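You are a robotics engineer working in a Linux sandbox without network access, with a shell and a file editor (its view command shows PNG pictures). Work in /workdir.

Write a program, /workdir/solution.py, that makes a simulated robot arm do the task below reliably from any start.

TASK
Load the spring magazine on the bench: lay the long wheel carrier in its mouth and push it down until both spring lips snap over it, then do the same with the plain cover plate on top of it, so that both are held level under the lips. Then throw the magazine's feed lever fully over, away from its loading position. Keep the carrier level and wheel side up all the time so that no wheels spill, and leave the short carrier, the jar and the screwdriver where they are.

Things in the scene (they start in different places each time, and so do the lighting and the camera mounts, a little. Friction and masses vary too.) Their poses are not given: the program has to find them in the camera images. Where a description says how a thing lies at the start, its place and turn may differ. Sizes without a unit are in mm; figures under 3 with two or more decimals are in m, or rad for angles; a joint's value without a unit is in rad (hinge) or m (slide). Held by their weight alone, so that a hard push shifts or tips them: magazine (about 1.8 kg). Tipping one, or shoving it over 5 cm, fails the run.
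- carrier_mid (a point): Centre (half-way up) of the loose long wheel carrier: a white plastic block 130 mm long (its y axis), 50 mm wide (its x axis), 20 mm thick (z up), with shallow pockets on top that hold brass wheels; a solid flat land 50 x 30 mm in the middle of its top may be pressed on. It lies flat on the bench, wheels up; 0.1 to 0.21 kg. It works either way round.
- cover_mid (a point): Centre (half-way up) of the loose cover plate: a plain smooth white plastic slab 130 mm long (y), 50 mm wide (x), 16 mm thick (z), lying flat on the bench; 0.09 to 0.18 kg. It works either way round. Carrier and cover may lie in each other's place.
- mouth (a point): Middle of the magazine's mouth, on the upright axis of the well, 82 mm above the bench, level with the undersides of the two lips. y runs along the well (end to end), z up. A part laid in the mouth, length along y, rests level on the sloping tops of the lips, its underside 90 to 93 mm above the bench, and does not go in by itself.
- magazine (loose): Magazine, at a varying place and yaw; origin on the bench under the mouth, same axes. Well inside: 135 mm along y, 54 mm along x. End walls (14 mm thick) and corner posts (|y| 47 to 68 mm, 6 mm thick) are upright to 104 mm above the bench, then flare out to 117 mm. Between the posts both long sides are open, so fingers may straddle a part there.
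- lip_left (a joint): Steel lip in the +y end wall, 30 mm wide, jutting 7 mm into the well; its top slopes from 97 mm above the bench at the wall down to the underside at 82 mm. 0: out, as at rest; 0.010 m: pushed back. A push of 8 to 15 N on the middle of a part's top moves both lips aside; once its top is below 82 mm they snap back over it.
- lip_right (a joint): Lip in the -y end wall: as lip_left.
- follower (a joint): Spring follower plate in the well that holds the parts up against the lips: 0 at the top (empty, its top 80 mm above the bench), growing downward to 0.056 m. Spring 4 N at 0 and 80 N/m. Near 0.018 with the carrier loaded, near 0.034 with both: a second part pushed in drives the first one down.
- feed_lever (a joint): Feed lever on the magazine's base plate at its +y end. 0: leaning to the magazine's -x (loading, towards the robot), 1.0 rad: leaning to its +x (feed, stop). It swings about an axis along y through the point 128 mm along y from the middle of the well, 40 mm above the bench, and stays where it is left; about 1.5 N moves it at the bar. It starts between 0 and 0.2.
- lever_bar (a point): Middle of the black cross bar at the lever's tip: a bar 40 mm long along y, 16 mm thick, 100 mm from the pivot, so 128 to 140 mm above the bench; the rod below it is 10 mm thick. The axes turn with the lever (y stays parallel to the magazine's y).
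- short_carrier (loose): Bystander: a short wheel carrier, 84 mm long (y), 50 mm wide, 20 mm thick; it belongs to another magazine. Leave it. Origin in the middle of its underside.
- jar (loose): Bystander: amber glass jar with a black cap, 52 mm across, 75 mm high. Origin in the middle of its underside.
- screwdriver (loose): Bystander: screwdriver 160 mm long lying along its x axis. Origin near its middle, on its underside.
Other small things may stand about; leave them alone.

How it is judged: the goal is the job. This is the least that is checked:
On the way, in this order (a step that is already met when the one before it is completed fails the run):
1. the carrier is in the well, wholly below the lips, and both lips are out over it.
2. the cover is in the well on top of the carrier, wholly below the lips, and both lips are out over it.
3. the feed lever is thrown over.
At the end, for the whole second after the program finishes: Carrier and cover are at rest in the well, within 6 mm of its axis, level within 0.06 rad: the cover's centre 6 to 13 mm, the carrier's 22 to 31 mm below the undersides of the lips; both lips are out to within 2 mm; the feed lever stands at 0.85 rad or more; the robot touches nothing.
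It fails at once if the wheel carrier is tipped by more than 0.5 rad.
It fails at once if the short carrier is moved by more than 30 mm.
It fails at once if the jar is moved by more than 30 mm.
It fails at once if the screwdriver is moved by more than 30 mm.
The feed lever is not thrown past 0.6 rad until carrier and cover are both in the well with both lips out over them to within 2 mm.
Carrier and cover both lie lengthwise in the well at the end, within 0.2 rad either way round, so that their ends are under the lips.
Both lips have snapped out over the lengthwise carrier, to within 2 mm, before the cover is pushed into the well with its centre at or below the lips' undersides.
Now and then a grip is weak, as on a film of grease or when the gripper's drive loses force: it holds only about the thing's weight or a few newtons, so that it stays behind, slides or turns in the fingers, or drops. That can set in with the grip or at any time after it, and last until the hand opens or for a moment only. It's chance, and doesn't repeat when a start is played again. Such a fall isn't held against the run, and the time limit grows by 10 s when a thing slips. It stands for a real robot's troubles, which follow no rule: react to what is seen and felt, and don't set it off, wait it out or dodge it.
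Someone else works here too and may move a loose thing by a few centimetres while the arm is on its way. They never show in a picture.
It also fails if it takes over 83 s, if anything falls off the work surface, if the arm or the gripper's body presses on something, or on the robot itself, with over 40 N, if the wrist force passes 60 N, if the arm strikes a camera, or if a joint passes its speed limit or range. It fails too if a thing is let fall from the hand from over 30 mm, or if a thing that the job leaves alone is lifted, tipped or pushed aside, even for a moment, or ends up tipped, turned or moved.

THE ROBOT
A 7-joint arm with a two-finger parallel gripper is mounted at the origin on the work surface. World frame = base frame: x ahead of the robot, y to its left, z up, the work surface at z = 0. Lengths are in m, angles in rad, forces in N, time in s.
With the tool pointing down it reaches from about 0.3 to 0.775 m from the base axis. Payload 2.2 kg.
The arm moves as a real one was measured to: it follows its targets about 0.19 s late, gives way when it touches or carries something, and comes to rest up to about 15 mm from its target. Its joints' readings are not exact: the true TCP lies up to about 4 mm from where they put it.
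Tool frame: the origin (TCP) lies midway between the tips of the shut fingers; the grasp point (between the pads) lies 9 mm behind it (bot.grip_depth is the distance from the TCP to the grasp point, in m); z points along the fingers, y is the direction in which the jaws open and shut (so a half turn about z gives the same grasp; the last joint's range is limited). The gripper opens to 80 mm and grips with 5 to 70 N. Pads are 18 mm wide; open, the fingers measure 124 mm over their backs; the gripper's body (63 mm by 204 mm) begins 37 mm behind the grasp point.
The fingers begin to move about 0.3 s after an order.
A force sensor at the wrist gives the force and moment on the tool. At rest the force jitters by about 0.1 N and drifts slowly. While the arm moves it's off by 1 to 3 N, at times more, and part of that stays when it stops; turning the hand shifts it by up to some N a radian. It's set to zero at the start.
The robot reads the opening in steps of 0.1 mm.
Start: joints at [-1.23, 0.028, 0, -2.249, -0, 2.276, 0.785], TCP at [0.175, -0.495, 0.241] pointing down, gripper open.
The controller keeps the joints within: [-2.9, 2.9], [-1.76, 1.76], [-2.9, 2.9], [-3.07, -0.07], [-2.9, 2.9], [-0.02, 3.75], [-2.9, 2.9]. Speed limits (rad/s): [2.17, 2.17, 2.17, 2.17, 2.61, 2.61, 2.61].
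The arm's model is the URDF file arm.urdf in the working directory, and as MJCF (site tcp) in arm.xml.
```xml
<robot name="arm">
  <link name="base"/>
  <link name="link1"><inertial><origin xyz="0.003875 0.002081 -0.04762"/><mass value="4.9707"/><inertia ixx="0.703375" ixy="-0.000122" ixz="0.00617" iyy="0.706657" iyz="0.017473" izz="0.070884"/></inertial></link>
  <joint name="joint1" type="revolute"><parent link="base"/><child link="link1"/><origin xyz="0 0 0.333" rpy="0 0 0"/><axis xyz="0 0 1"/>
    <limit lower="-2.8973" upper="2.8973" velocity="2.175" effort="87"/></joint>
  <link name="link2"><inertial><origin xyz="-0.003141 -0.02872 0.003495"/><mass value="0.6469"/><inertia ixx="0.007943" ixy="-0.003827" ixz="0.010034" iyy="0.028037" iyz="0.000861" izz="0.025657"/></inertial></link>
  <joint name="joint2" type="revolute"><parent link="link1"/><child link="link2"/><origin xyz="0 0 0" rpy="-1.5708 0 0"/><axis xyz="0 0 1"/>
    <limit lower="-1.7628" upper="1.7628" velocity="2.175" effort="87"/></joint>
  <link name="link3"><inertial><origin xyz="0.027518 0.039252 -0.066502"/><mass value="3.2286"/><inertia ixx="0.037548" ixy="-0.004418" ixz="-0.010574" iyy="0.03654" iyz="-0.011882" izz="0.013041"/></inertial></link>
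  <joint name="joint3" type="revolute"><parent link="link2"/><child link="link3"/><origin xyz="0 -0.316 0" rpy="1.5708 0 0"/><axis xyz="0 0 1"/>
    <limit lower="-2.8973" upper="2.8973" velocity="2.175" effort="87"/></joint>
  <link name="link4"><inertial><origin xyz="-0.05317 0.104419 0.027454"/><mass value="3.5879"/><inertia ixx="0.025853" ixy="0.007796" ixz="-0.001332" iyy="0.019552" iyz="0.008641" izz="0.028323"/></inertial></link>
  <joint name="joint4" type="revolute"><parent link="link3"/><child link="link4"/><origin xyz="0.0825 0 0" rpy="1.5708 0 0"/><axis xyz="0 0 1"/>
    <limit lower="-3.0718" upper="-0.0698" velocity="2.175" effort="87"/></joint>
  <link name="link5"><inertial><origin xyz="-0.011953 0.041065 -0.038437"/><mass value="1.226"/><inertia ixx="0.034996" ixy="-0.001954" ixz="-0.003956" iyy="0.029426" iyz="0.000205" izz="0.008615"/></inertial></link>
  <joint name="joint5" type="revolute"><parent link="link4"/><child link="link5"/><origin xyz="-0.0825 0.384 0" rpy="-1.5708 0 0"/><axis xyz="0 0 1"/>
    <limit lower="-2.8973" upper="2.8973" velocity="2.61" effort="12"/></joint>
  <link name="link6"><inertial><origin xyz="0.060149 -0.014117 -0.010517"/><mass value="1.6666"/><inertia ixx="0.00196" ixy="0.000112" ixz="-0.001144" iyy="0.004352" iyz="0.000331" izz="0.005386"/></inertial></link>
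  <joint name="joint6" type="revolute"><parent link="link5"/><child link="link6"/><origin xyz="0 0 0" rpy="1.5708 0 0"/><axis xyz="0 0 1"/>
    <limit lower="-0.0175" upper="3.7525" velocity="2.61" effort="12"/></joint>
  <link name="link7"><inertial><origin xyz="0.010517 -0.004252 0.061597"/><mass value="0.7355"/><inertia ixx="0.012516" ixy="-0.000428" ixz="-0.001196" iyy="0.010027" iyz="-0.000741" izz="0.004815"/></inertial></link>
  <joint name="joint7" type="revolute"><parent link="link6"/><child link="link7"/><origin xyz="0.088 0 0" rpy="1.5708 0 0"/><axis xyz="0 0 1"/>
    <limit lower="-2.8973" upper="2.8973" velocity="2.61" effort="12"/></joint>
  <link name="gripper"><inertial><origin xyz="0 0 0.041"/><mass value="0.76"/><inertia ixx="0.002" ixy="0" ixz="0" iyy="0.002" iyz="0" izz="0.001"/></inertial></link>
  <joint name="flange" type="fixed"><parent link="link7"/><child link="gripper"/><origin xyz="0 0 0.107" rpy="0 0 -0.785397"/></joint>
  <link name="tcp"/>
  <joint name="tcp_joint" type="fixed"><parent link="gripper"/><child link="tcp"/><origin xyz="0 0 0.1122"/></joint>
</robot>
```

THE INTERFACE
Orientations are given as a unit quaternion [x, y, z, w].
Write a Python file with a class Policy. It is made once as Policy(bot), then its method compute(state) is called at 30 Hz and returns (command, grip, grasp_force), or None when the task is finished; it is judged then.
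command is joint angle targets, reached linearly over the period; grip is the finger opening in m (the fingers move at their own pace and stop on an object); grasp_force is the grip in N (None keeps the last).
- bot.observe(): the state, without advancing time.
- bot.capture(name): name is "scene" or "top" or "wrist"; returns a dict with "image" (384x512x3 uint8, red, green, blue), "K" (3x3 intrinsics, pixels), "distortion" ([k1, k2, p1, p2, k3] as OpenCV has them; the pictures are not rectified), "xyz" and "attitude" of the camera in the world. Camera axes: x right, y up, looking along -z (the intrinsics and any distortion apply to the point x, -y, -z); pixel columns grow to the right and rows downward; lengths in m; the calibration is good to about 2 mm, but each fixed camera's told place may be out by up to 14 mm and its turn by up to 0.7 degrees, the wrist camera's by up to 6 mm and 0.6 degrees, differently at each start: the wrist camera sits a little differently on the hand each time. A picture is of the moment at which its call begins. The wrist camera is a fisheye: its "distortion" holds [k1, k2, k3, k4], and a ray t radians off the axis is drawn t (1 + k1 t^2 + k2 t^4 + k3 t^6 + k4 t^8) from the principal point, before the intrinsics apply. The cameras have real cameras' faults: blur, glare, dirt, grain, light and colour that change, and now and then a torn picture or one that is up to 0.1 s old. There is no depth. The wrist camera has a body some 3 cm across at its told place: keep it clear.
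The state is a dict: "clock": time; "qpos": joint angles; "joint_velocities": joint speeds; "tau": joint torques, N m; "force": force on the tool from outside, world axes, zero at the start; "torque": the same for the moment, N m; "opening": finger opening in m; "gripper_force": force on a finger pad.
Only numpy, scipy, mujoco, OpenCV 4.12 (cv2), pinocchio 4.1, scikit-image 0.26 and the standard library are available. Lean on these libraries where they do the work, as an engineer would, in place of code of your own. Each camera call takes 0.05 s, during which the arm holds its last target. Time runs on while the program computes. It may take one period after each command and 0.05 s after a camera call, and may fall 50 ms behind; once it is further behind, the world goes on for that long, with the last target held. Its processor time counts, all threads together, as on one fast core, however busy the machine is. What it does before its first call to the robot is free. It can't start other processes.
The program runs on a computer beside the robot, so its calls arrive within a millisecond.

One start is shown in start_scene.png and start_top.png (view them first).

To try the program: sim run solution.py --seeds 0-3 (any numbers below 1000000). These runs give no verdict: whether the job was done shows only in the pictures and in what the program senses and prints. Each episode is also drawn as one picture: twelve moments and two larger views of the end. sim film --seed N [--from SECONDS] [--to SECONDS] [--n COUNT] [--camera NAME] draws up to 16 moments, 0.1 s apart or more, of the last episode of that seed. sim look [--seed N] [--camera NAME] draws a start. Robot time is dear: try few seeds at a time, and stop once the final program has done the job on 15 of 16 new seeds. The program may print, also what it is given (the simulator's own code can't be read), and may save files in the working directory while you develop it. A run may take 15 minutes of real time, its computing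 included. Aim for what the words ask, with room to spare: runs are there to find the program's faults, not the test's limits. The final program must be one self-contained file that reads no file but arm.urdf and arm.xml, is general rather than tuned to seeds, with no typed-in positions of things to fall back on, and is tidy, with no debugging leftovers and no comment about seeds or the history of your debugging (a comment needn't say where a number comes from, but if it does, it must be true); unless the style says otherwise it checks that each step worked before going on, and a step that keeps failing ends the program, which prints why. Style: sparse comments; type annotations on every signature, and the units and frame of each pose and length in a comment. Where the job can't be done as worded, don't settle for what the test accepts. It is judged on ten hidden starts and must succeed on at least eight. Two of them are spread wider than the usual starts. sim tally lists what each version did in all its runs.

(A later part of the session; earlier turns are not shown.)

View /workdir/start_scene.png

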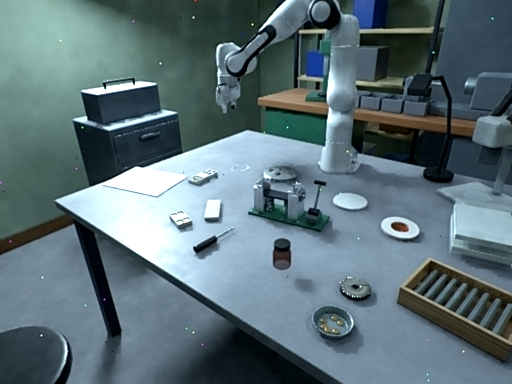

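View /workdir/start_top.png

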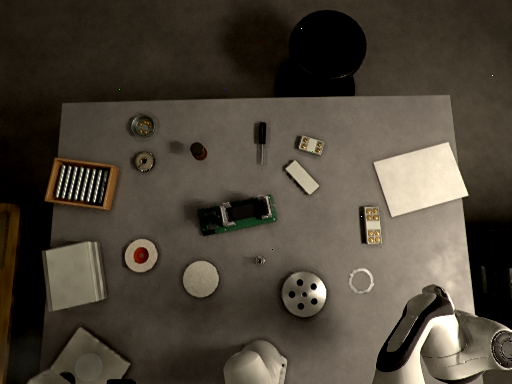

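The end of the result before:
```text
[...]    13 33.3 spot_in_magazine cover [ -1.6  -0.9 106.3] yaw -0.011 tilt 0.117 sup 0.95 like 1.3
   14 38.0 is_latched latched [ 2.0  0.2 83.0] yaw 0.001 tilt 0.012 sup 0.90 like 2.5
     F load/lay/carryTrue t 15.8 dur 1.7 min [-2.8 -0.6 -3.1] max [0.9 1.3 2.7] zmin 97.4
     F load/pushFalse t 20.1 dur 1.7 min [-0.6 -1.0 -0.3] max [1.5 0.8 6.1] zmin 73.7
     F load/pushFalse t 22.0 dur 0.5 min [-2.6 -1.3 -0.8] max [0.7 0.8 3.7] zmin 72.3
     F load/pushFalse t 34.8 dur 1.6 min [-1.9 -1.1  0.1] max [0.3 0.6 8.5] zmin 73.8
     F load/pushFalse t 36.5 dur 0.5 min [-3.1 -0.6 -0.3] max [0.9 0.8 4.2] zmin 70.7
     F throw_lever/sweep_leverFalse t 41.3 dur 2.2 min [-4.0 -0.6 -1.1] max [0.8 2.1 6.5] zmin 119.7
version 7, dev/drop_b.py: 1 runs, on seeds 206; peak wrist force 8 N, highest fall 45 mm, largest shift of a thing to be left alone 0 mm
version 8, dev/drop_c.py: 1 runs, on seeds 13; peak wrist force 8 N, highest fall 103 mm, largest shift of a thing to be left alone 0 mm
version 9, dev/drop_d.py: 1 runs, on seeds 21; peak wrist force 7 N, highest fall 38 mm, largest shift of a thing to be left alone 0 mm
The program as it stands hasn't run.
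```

```bash
cd /workdir && sim run solution.py --seeds 300-303
```

```text
seed 300: ran (55.73 s, 1.81 s of it while the program computed)
  peaks (forces smoothed over 0.04 s; joint_speed as a share of its limit): {'wrist_N': 8.56, 'joint_speed': 0.5}; upsets: ['carrier was moved 15 mm at 6.5 s']
  printed:
     11.3 s  the carrier slipped out of the fingers
     29.3 s  the carrier is under the lips
     46.7 s  the cover is under the lips
     54.3 s  done
seed 301: ran (49.26 s, 1.51 s of it while the program computed)
  peaks (forces smoothed over 0.04 s; joint_speed as a share of its limit): {'wrist_N': 7.51, 'joint_speed': 0.72}; upsets: ['carrier was moved 23 mm at 6.3 s']
  printed:
     23.4 s  the carrier is under the lips
     40.3 s  the cover is under the lips
     47.9 s  done
seed 302: ran (49.68 s, 1.69 s of it while the program computed)
  peaks (forces smoothed over 0.04 s; joint_speed as a share of its limit): {'wrist_N': 7.06, 'joint_speed': 0.65}; upsets: ['carrier was moved 35 mm at 6.8 s']
  printed:
     23.5 s  the carrier is under the lips
     40.3 s  the cover is under the lips
     48.3 s  done
seed 303: ran (48.51 s, 1.38 s of it while the program computed)
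  peaks (forces smoothed over 0.04 s; joint_speed as a share of its limit): {'wrist_N': 6.14, 'joint_speed': 0.44}
  printed:
     22.4 s  the carrier is under the lips
     39.4 s  the cover is under the lips
     47.1 s  done
seed 300 drawn, picture: /workdir/pics/film_24_300.png
seed 301 drawn, picture: /workdir/pics/film_24_301.png
seed 302 drawn, picture: /workdir/pics/film_24_302.png
seed 303 drawn, picture: /workdir/pics/film_24_303.png
4 run
```

```bash
cd /workdir && cat > dev/ends.py <<'EOF'
import sys,cv2,numpy as np
rows=[]
for f in sys.argv[1:]:
    im=cv2.imread(f)
    w=cv2.resize(im[790:990,220:420],None,fx=2,fy=2,interpolation=cv2.INTER_CUBIC)
    a=cv2.resize(im[40:225,30:300],(584,400),interpolation=cv2.INTER_CUBIC); b=cv2.resize(im[490:675,930:1200],(584,400),interpolation=cv2.INTER_CUBIC)
    r=np.hstack([a,b,w]); cv2.putText(r,f.split('_')[-1][:-4]+' start | end | wrist end',(5,20),0,0.7,(0,255,255),2); rows.append(r)
cv2.imwrite('dev/m.png',np.vstack(rows))
EOF
python3 dev/ends.py pics/film_24_30[0-3].png; sim tally | tail -2
```

View /workdir/dev/m.png

```text
version 9, dev/drop_d.py: 1 runs, on seeds 21; peak wrist force 7 N, highest fall 38 mm, largest shift of a thing to be left alone 0 mm
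version 10, solution.py as it stands: 4 runs, on seeds 300-303; peak wrist force 9 N, highest fall 0 mm, largest shift of a thing to be left alone 0 mm
```

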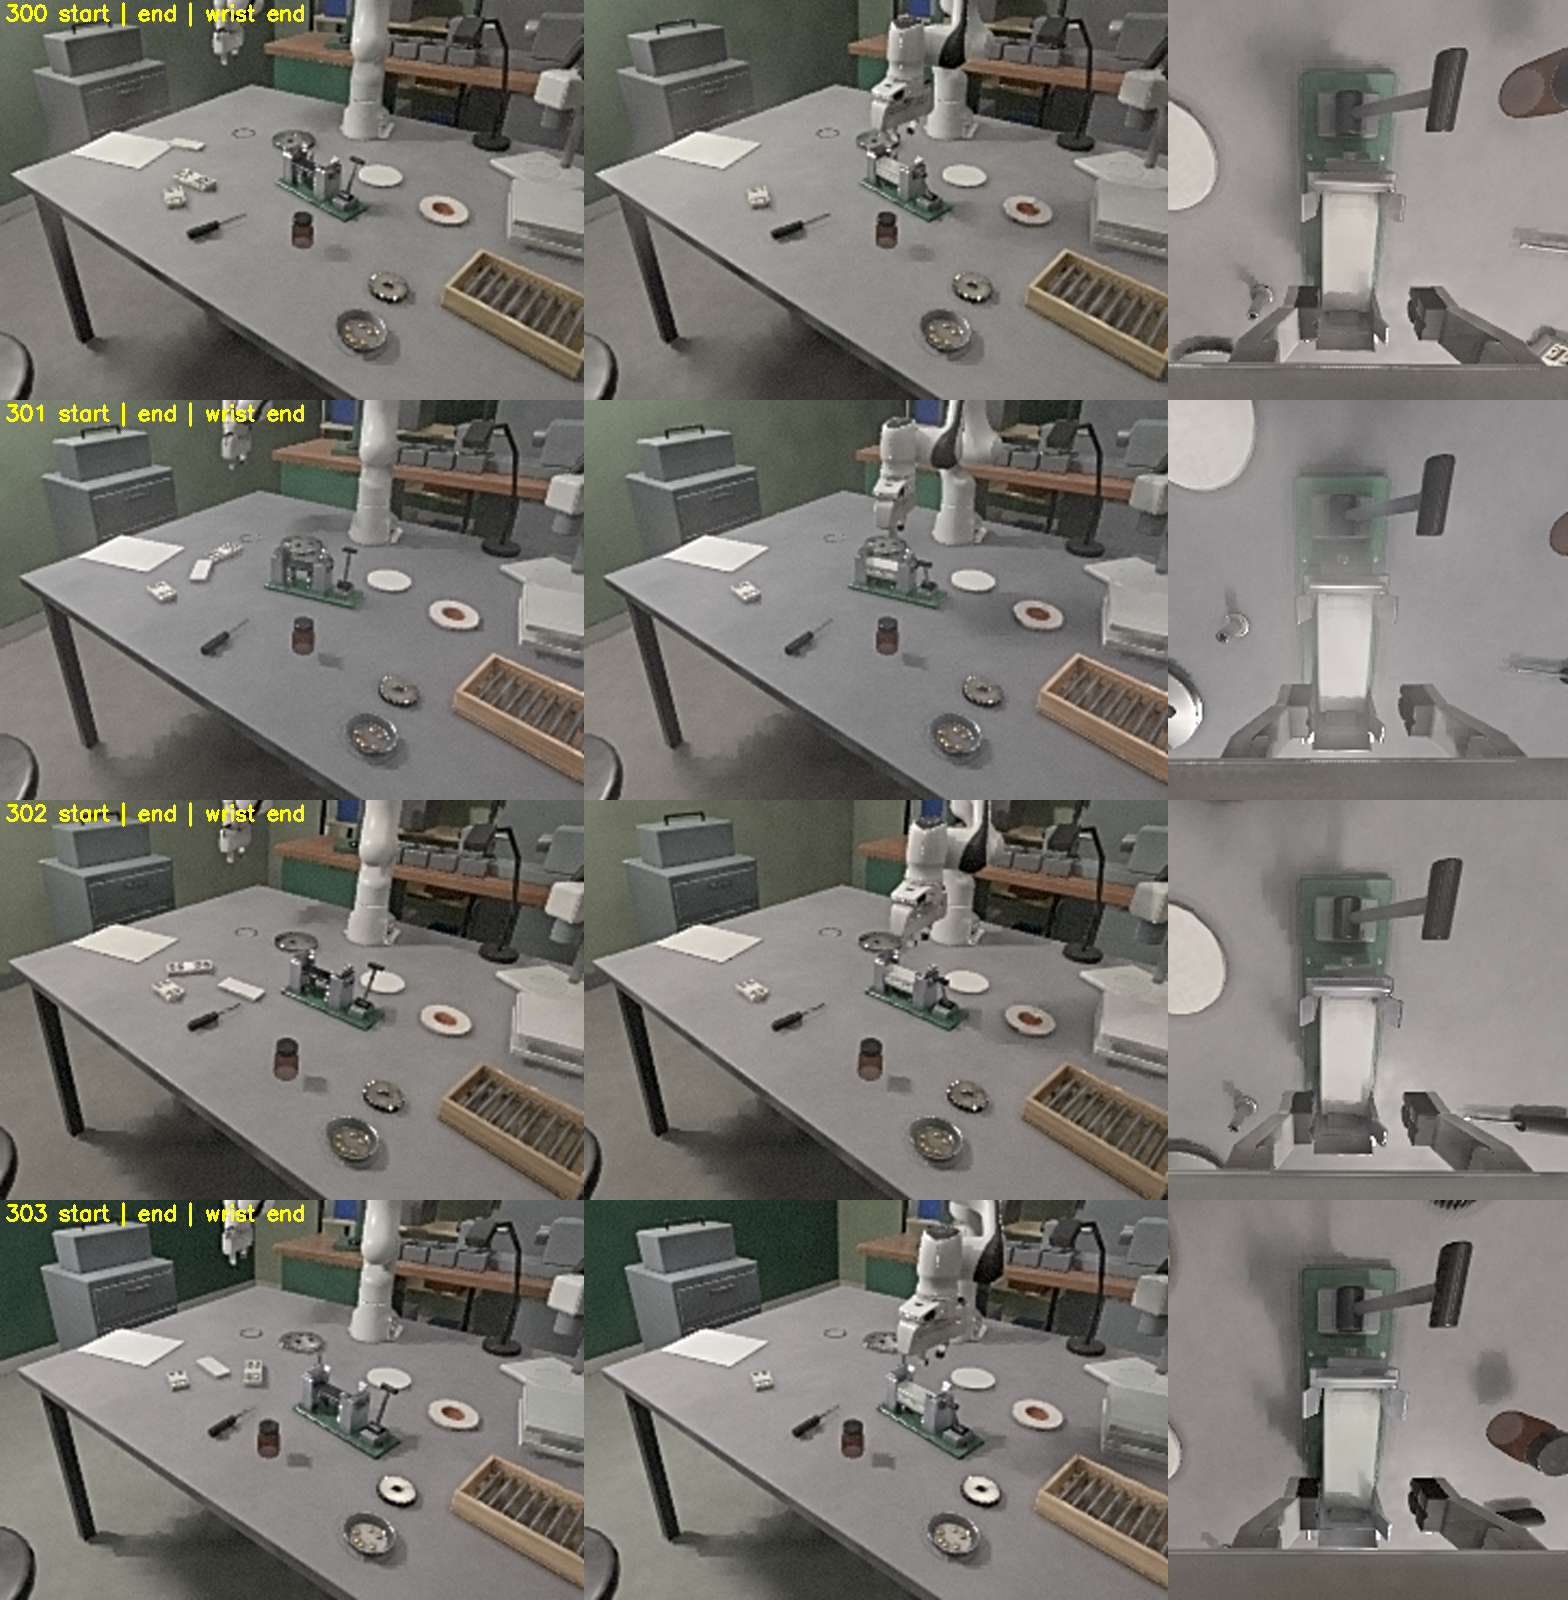

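```bash
cd /workdir && sim run solution.py --seeds 304-307 && python3 dev/ends.py pics/film_*_30[4-7].png; sim tally | tail -1
```

View /workdir/dev/m.png

```text
seed 304: ran (47.99 s, 0.96 s of it while the program computed)
  peaks (forces smoothed over 0.04 s; joint_speed as a share of its limit): {'wrist_N': 7.73, 'joint_speed': 0.54}
  printed:
     22.9 s  the carrier is under the lips
     38.9 s  the cover is under the lips
     46.6 s  done
seed 305: ran (51.31 s, 2.06 s of it while the program computed)
  peaks (forces smoothed over 0.04 s; joint_speed as a share of its limit): {'wrist_N': 6.93, 'joint_speed': 0.45}; upsets: ['carrier was moved 32 mm at 7.1 s']
  printed:
     24.4 s  the carrier is under the lips
     41.9 s  the cover is under the lips
     49.9 s  done
seed 306: ran (49.76 s, 2.01 s of it while the program computed)
  peaks (forces smoothed over 0.04 s; joint_speed as a share of its limit): {'wrist_N': 8.12, 'joint_speed': 0.61}; upsets: ['carrier was moved 31 mm at 6.2 s']
  printed:
     23.5 s  the carrier is under the lips
     40.8 s  the cover is under the lips
     48.4 s  done
seed 307: ran (57.26 s, 2.06 s of it while the program computed)
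  peaks (forces smoothed over 0.04 s; joint_speed as a share of its limit): {'wrist_N': 6.52, 'joint_speed': 0.72}
  printed:
     24.7 s  the carrier is under the lips
     30.7 s  the cover slipped out of the fingers
     48.1 s  the cover is under the lips
     55.9 s  done
seed 304 drawn, picture: /workdir/pics/film_28_304.png
seed 305 drawn, picture: /workdir/pics/film_28_305.png
seed 306 drawn, picture: /workdir/pics/film_28_306.png
seed 307 drawn, picture: /workdir/pics/film_28_307.png
4 run
version 10, solution.py as it stands: 8 runs, on seeds 300-307; peak wrist force 9 N, highest fall 5 mm, largest shift of a thing to be left alone 0 mm
```

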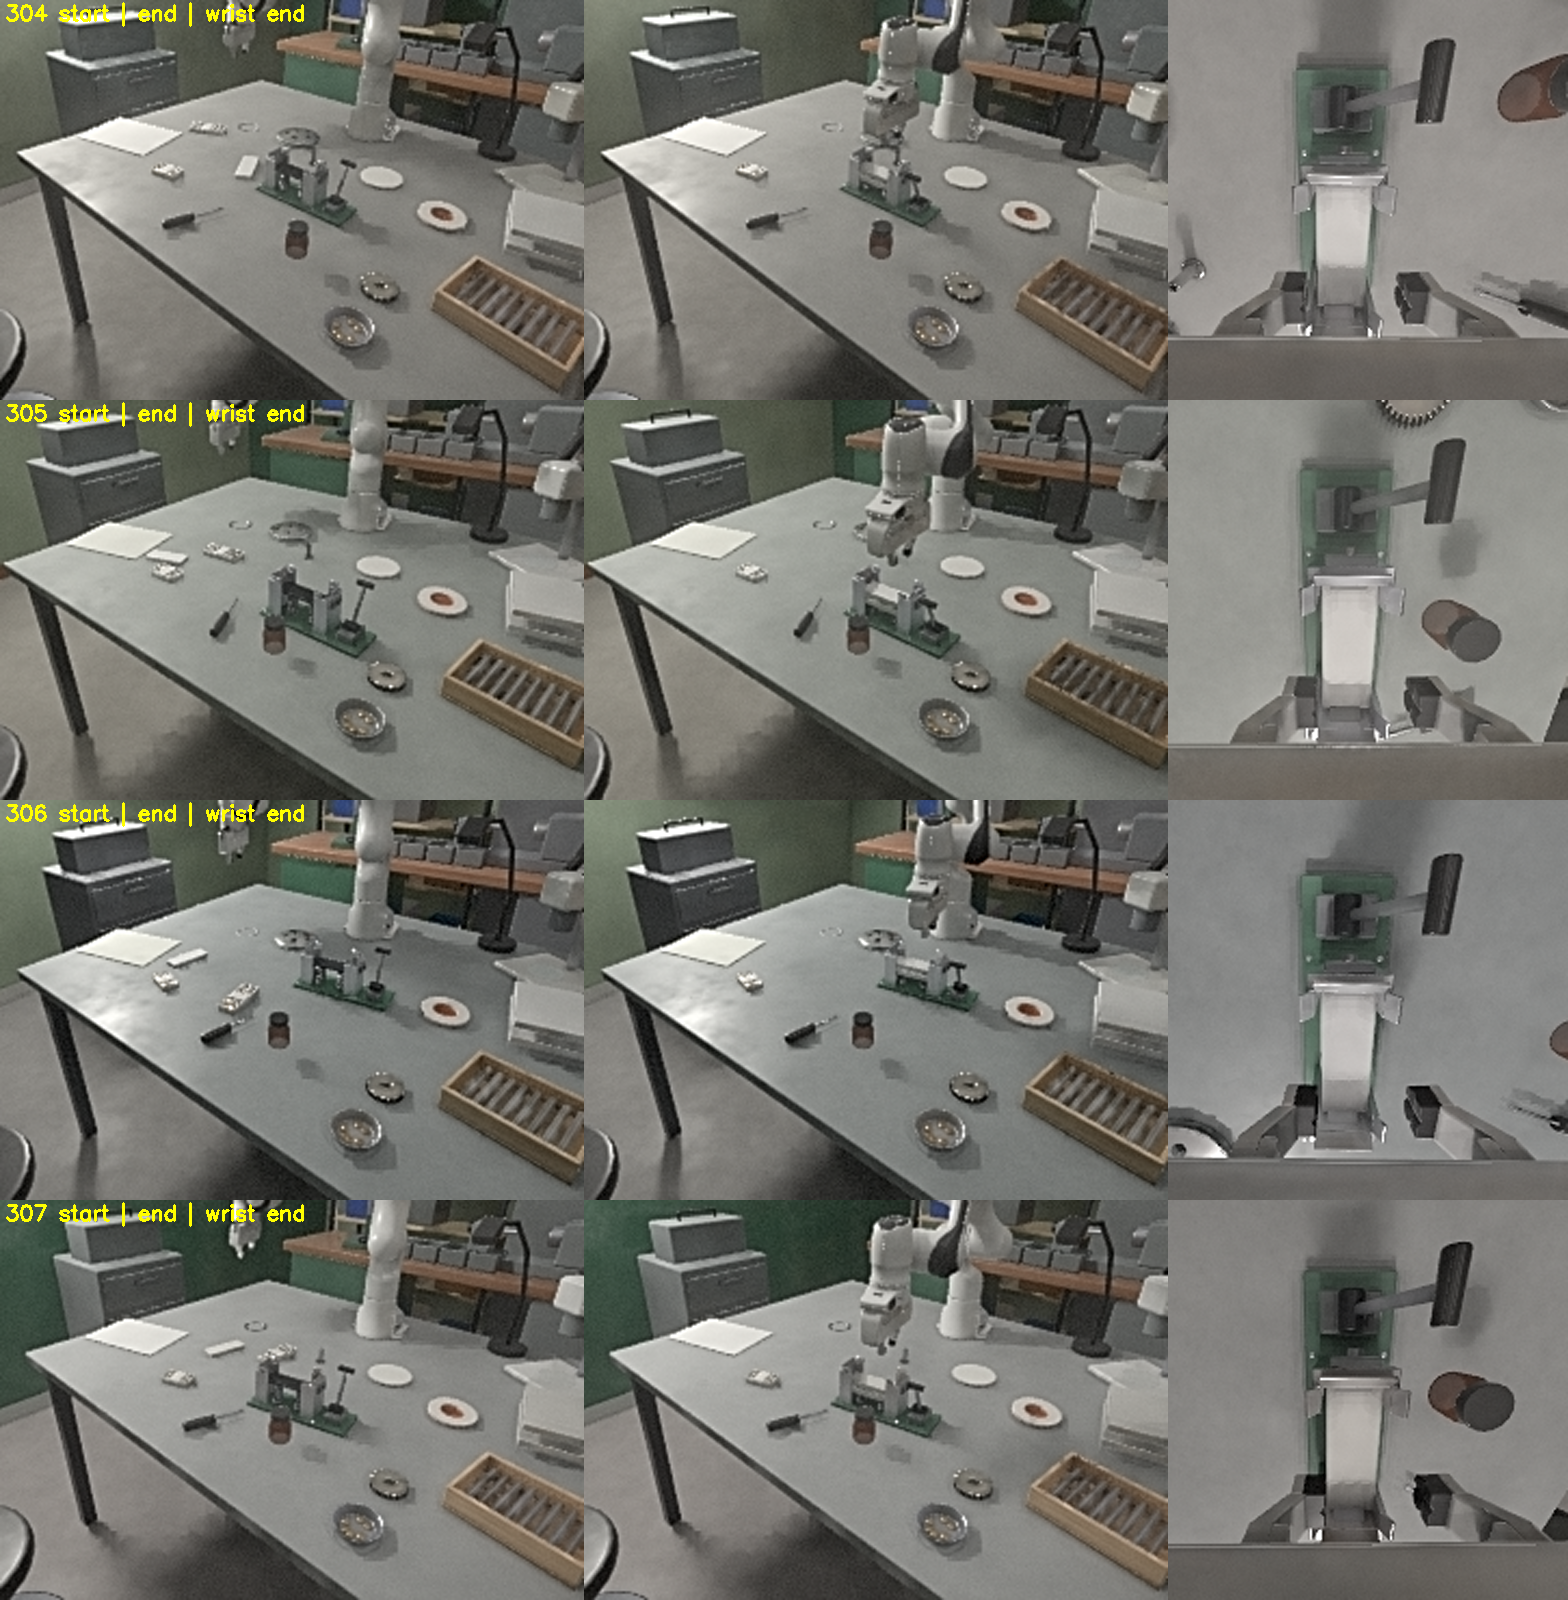

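```bash
cd /workdir && sim run solution.py --seeds 308-311 && python3 dev/ends.py pics/film_*_30[89].png pics/film_*_31[01].png; sim tally | tail -1
```

View /workdir/dev/m.png

```text
seed 308: ran (49.48 s, 1.44 s of it while the program computed)
  peaks (forces smoothed over 0.04 s; joint_speed as a share of its limit): {'wrist_N': 6.24, 'joint_speed': 0.72}; upsets: ['carrier was moved 21 mm at 6.3 s']
  printed:
     23.2 s  the carrier is under the lips
     40.3 s  the cover is under the lips
     48.1 s  done
seed 309: ran (47.52 s, 1.32 s of it while the program computed)
  peaks (forces smoothed over 0.04 s; joint_speed as a share of its limit): {'wrist_N': 7.18, 'joint_speed': 0.67}
  printed:
     22.5 s  the carrier is under the lips
     38.4 s  the cover is under the lips
     46.1 s  done
seed 310: ran (63.13 s, 1.63 s of it while the program computed)
  peaks (forces smoothed over 0.04 s; joint_speed as a share of its limit): {'wrist_N': 6.82, 'joint_speed': 0.72}
  printed:
     22.9 s  the carrier is under the lips
     29.1 s  the cover slipped out of the fingers
     35.9 s  the cover slipped out of the fingers
     54.0 s  the cover is under the lips
     61.7 s  done
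seed 311: ran (48.91 s, 1.41 s of it while the program computed)
  peaks (forces smoothed over 0.04 s; joint_speed as a share of its limit): {'wrist_N': 6.91, 'joint_speed': 0.45}
  printed:
     22.6 s  the carrier is under the lips
     39.6 s  the cover is under the lips
     47.5 s  done
seed 308 drawn, picture: /workdir/pics/film_32_308.png
seed 309 drawn, picture: /workdir/pics/film_32_309.png
seed 310 drawn, picture: /workdir/pics/film_32_310.png
seed 311 drawn, picture: /workdir/pics/film_32_311.png
4 run
version 10, solution.py as it stands: 12 runs, on seeds 300-311; peak wrist force 9 N, highest fall 55 mm, largest shift of a thing to be left alone 0 mm
```

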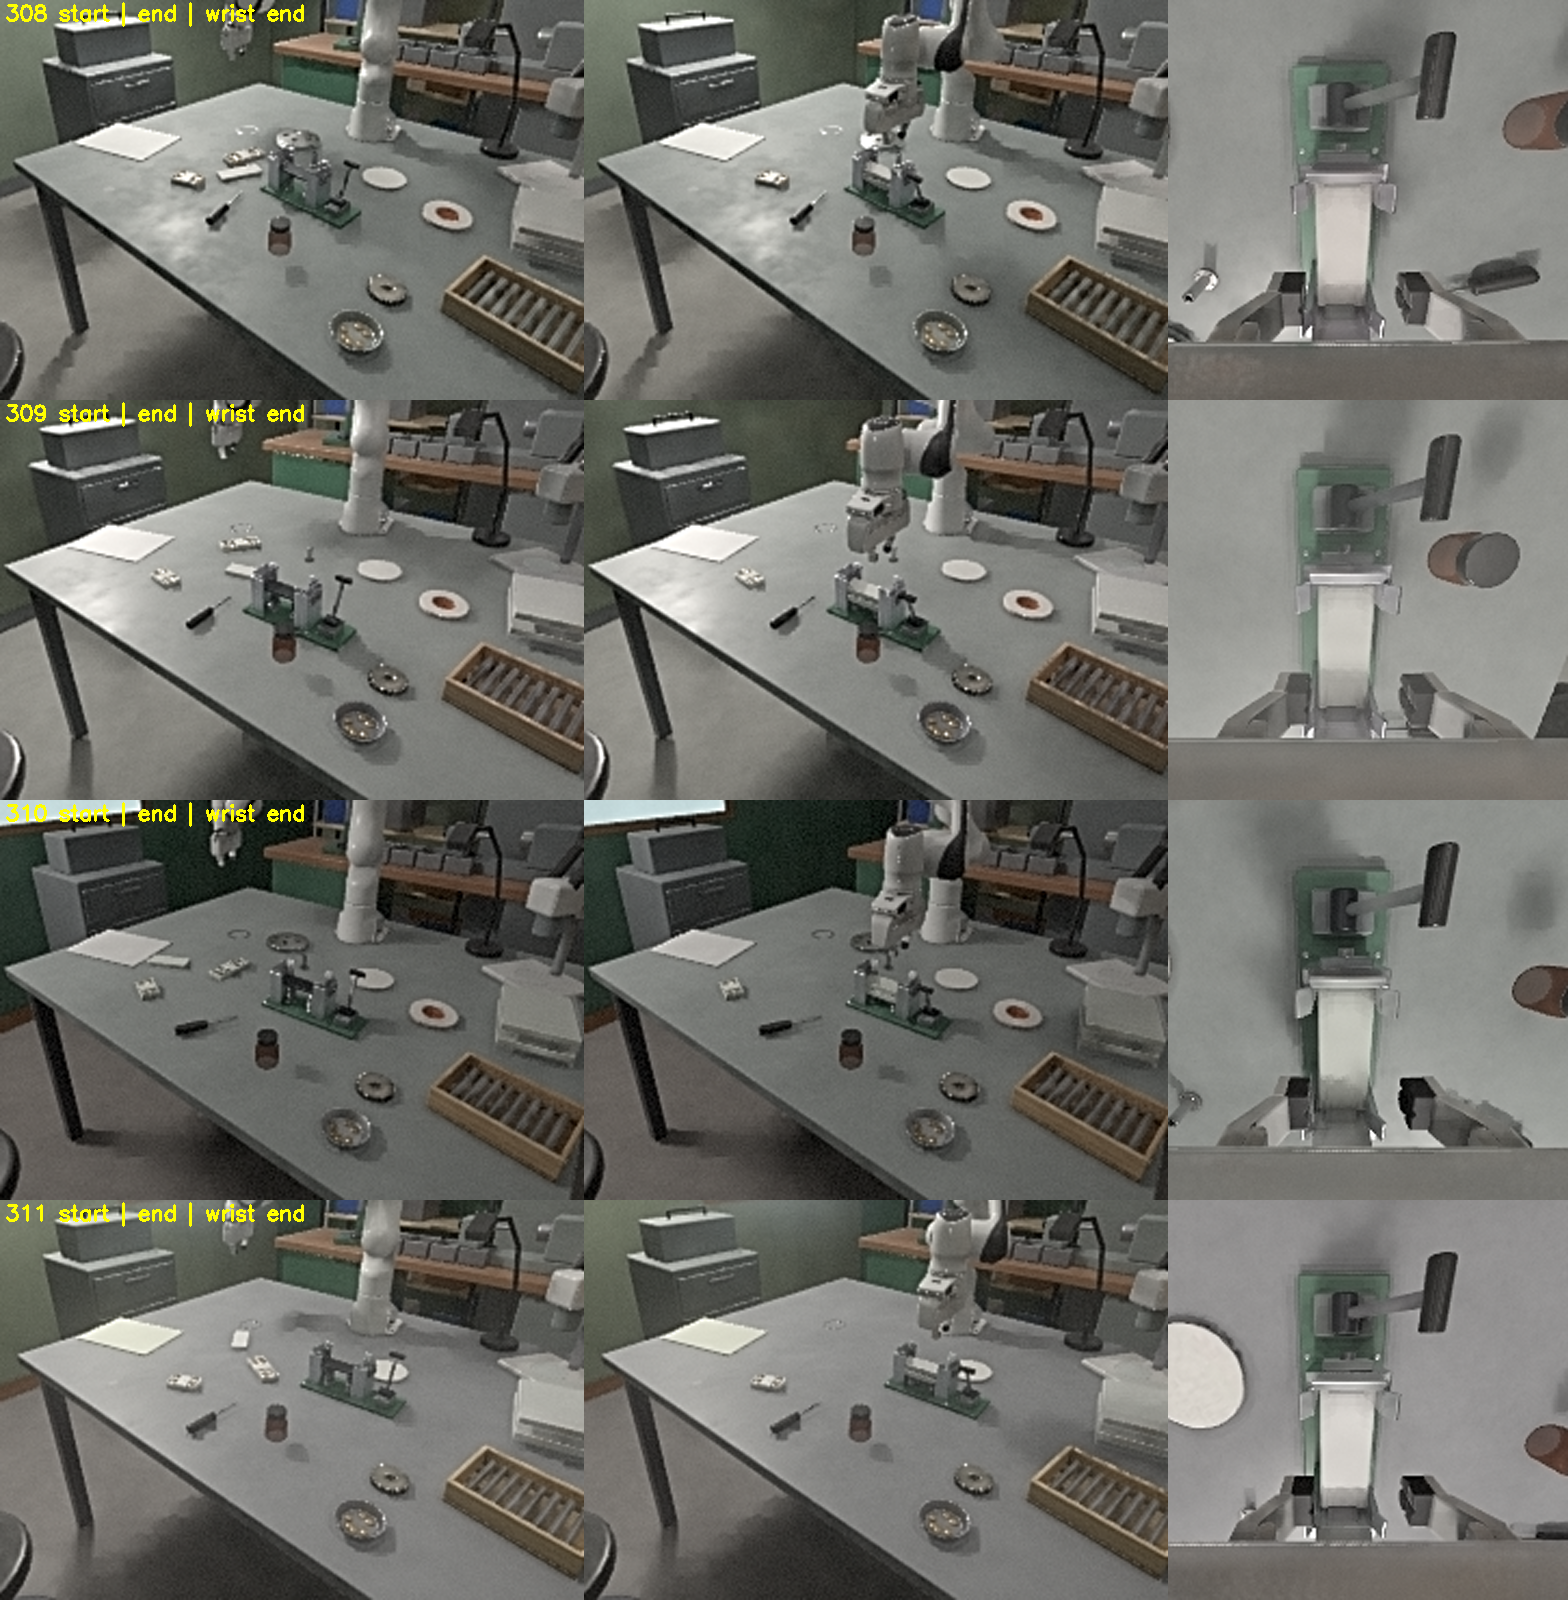

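```bash
cd /workdir && sim film --seed 310 --from 27.6 --to 29.4 --n 12 --camera wrist; sim film --seed 310 --from 34.2 --to 36.2 --n 12 --camera wrist
```

```text
picture: /workdir/pics/part_1_310.png
picture: /workdir/pics/part_2_310.png
```

View /workdir/pics/part_1_310.png

View /workdir/pics/part_2_310.png

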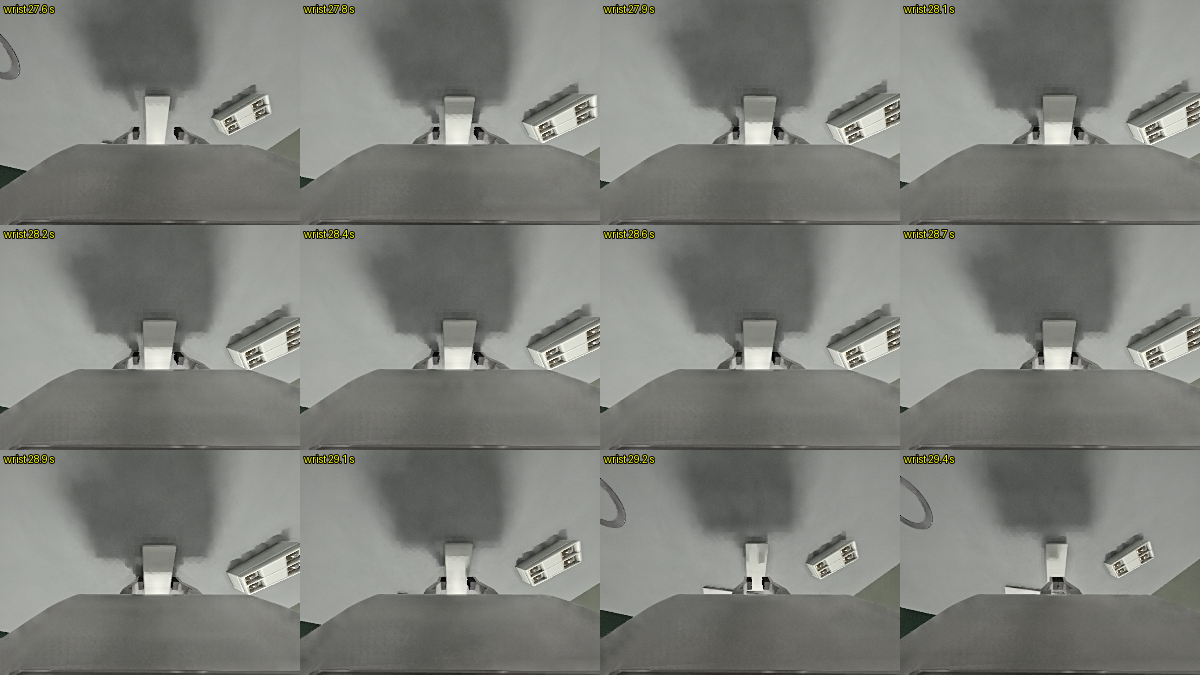

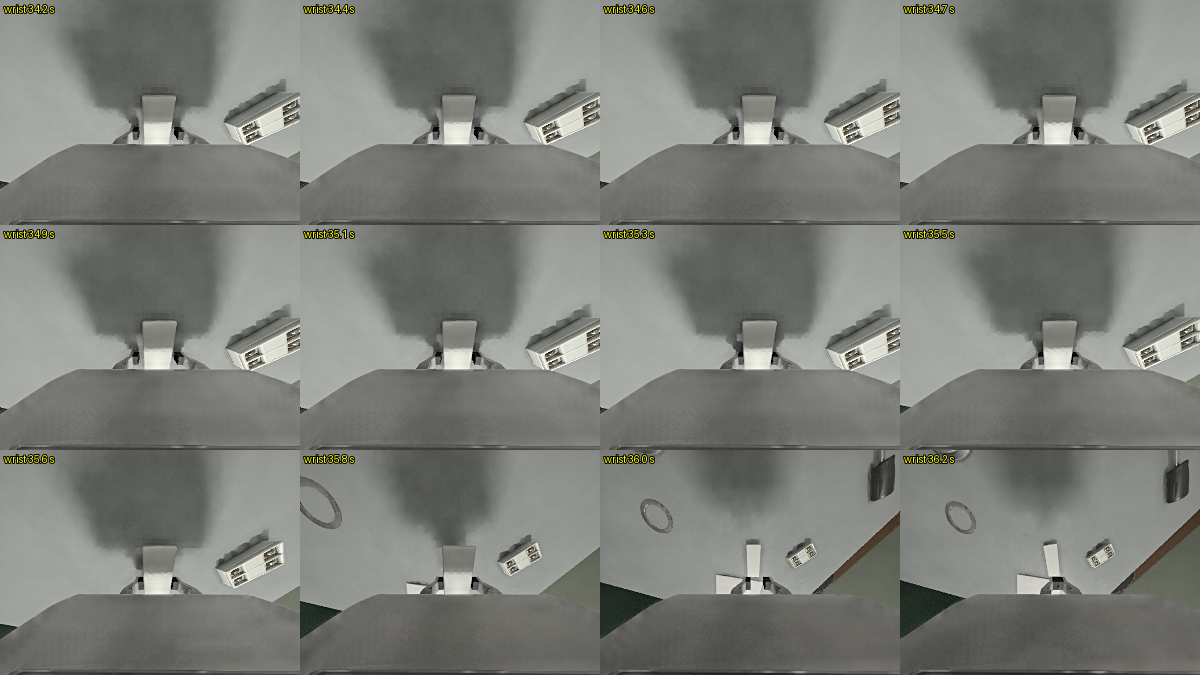

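```bash
cd /workdir && sim run dev/trial.py --seeds 310 | tee dev/out.txt; f=$(grep -o 'data/r_[0-9]*.pkl' dev/out.txt); python3 dev/sum.py $f; python3 - $f <<'EOF'
import pickle,sys,numpy as np
R=pickle.load(open(sys.argv[1],'rb')); prev=''
for l in R['log']:
    if l['where']=='load/pick/carry/move' or l['where']=='load/pick/carry':
        if prev!=l['where']: print('lift at',round(l['clock'],1),'tcp z',round(l['tool'][2,3]*1e3,1),'open',l['opening'],'gf',round(l['gripper_force'],1))
    prev=l['where']
print('min gf while carrying',min(l['gripper_force'] for l in R['log'] if 'carry' in l['where']))
EOF
```

```text
seed 310: ran (56.46 s, 1.44 s of it while the program computed)
  peaks (forces smoothed over 0.04 s; joint_speed as a share of its limit): {'wrist_N': 6.94, 'joint_speed': 0.72}
  printed:
     22.8 s  the carrier is under the lips
     28.9 s  the cover slipped out of the fingers
     47.4 s  the cover is under the lips
     48.3 s  lever 0.040000000000000174
     55.1 s  lever 1.000000000000001
     55.1 s  done
    saved data/r_217265462.pkl
seed 310 drawn, picture: /workdir/pics/film_33_310.png
1 run
data/r_217265462.pkl end 55.0 ['the cover slipped out of the fingers', 'lever 0.040000000000000174', 'lever 1.000000000000001', 'done']
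  mag [551.8 125.1   0.0] yaw 0.064 tilt 0.000 -> [552.1 125.6   0.0] yaw 0.063 tilt 0.000 min sup 0.90 end 26 pads 1.00 fol ['-1.3 1.00']
   2 2.6 spot_part carrier [ 512.0 -178.5   20.0] yaw 1.516 tilt 0.000 sup 0.98 like 3.8
   2 2.6 spot_part cover [ 598.1 -371.9   16.0] yaw 0.419 tilt 0.000 sup 1.00 like 22.7
   4 8.1 track_part carrier [ 510.5 -173.4   23.1] yaw 1.521 tilt 0.000 sup 0.94 like 5.8
   5 9.4 track_part carrier [ 510.6 -172.3   21.9] yaw 1.524 tilt 0.000 sup 0.93 like 5.1
   6 14.7 spot_in_hand carrier [ 0.1 -0.0 15.8] yaw 0.000 tilt 0.008 sup 0.70 like 0.4
   7 18.4 spot_in_magazine carrier [  1.2   0.3 113.5] yaw 0.000 tilt 0.012 sup 0.93 like 5.7
   8 22.8 is_latched latched [ 2.0  0.1 86.4] yaw 0.002 tilt 0.006 sup 0.97 like 5.1
   9 25.2 track_part cover [ 600.5 -376.2   16.3] yaw 0.423 tilt 0.000 sup 0.76 like 3.8
   10 26.5 track_part cover [ 595.5 -365.1   17.3] yaw 0.423 tilt 0.000 sup 0.98 like 10.3
   10 26.5 spot_part cover [ 595.6 -365.0   16.0] yaw 0.423 tilt 0.000 sup 0.87 like 10.5
   11 30.8 spot_part cover [ 600.3 -366.0   16.0] yaw 0.431 tilt 0.000 sup 1.00 like 31.5
   12 31.9 track_part cover [ 600.2 -365.3   17.9] yaw 0.431 tilt 0.000 sup 1.00 like 26.1
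   13 33.2 track_part cover [ 599.7 -363.8   16.1] yaw 0.432 tilt 0.000 sup 0.98 like 14.9
   14 38.4 spot_in_hand cover [ 0.3 11.5 10.4] yaw -0.000 tilt 0.025 sup 0.49 like 1.8
   15 43.0 spot_in_magazine cover [ -0.3   0.6 109.5] yaw 0.001 tilt 0.018 sup 1.00 like 13.8
   16 47.4 is_latched latched [ 2.3  0.1 82.5] yaw 0.000 tilt 0.004 sup 0.98 like 4.2
     F load/lay/carryTrue t 16.1 dur 0.7 min [-1.2 -1.2 -1.9] max [-0.3  0.8  1.5] zmin 97.7
     F load/pushFalse t 19.2 dur 1.9 min [-2.5 -1.7 -0.1] max [1.2 0.4 6.9] zmin 73.2
     F load/pushFalse t 21.3 dur 0.5 min [-2.4 -1.9 -0.9] max [0.3 0.1 3.8] zmin 72.8
     F load/lay/carryTrue t 40.6 dur 0.9 min [-1.0 -1.3 -1.5] max [0.0 0.8 1.1] zmin 95.2
     F load/pushFalse t 43.8 dur 1.9 min [-1.8 -1.4 -0.5] max [1.1 1.4 7.7] zmin 73.3
     F load/pushFalse t 45.9 dur 0.5 min [-2.5 -2.2 -0.8] max [-0.0  0.6  4.1] zmin 72.4
     F throw_lever/sweep_leverFalse t 50.7 dur 2.2 min [-3.2 -1.7 -1.7] max [-0.1  0.9  2.5] zmin 115.0
lift at 11.3 tcp z 6.0 open 0.049600000000000005 gf 60.1
lift at 28.5 tcp z 6.5 open 0.049600000000000005 gf 60.1
lift at 35.1 tcp z 4.1 open 0.049600000000000005 gf 60.1
min gf while carrying 5.073467865586281
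```

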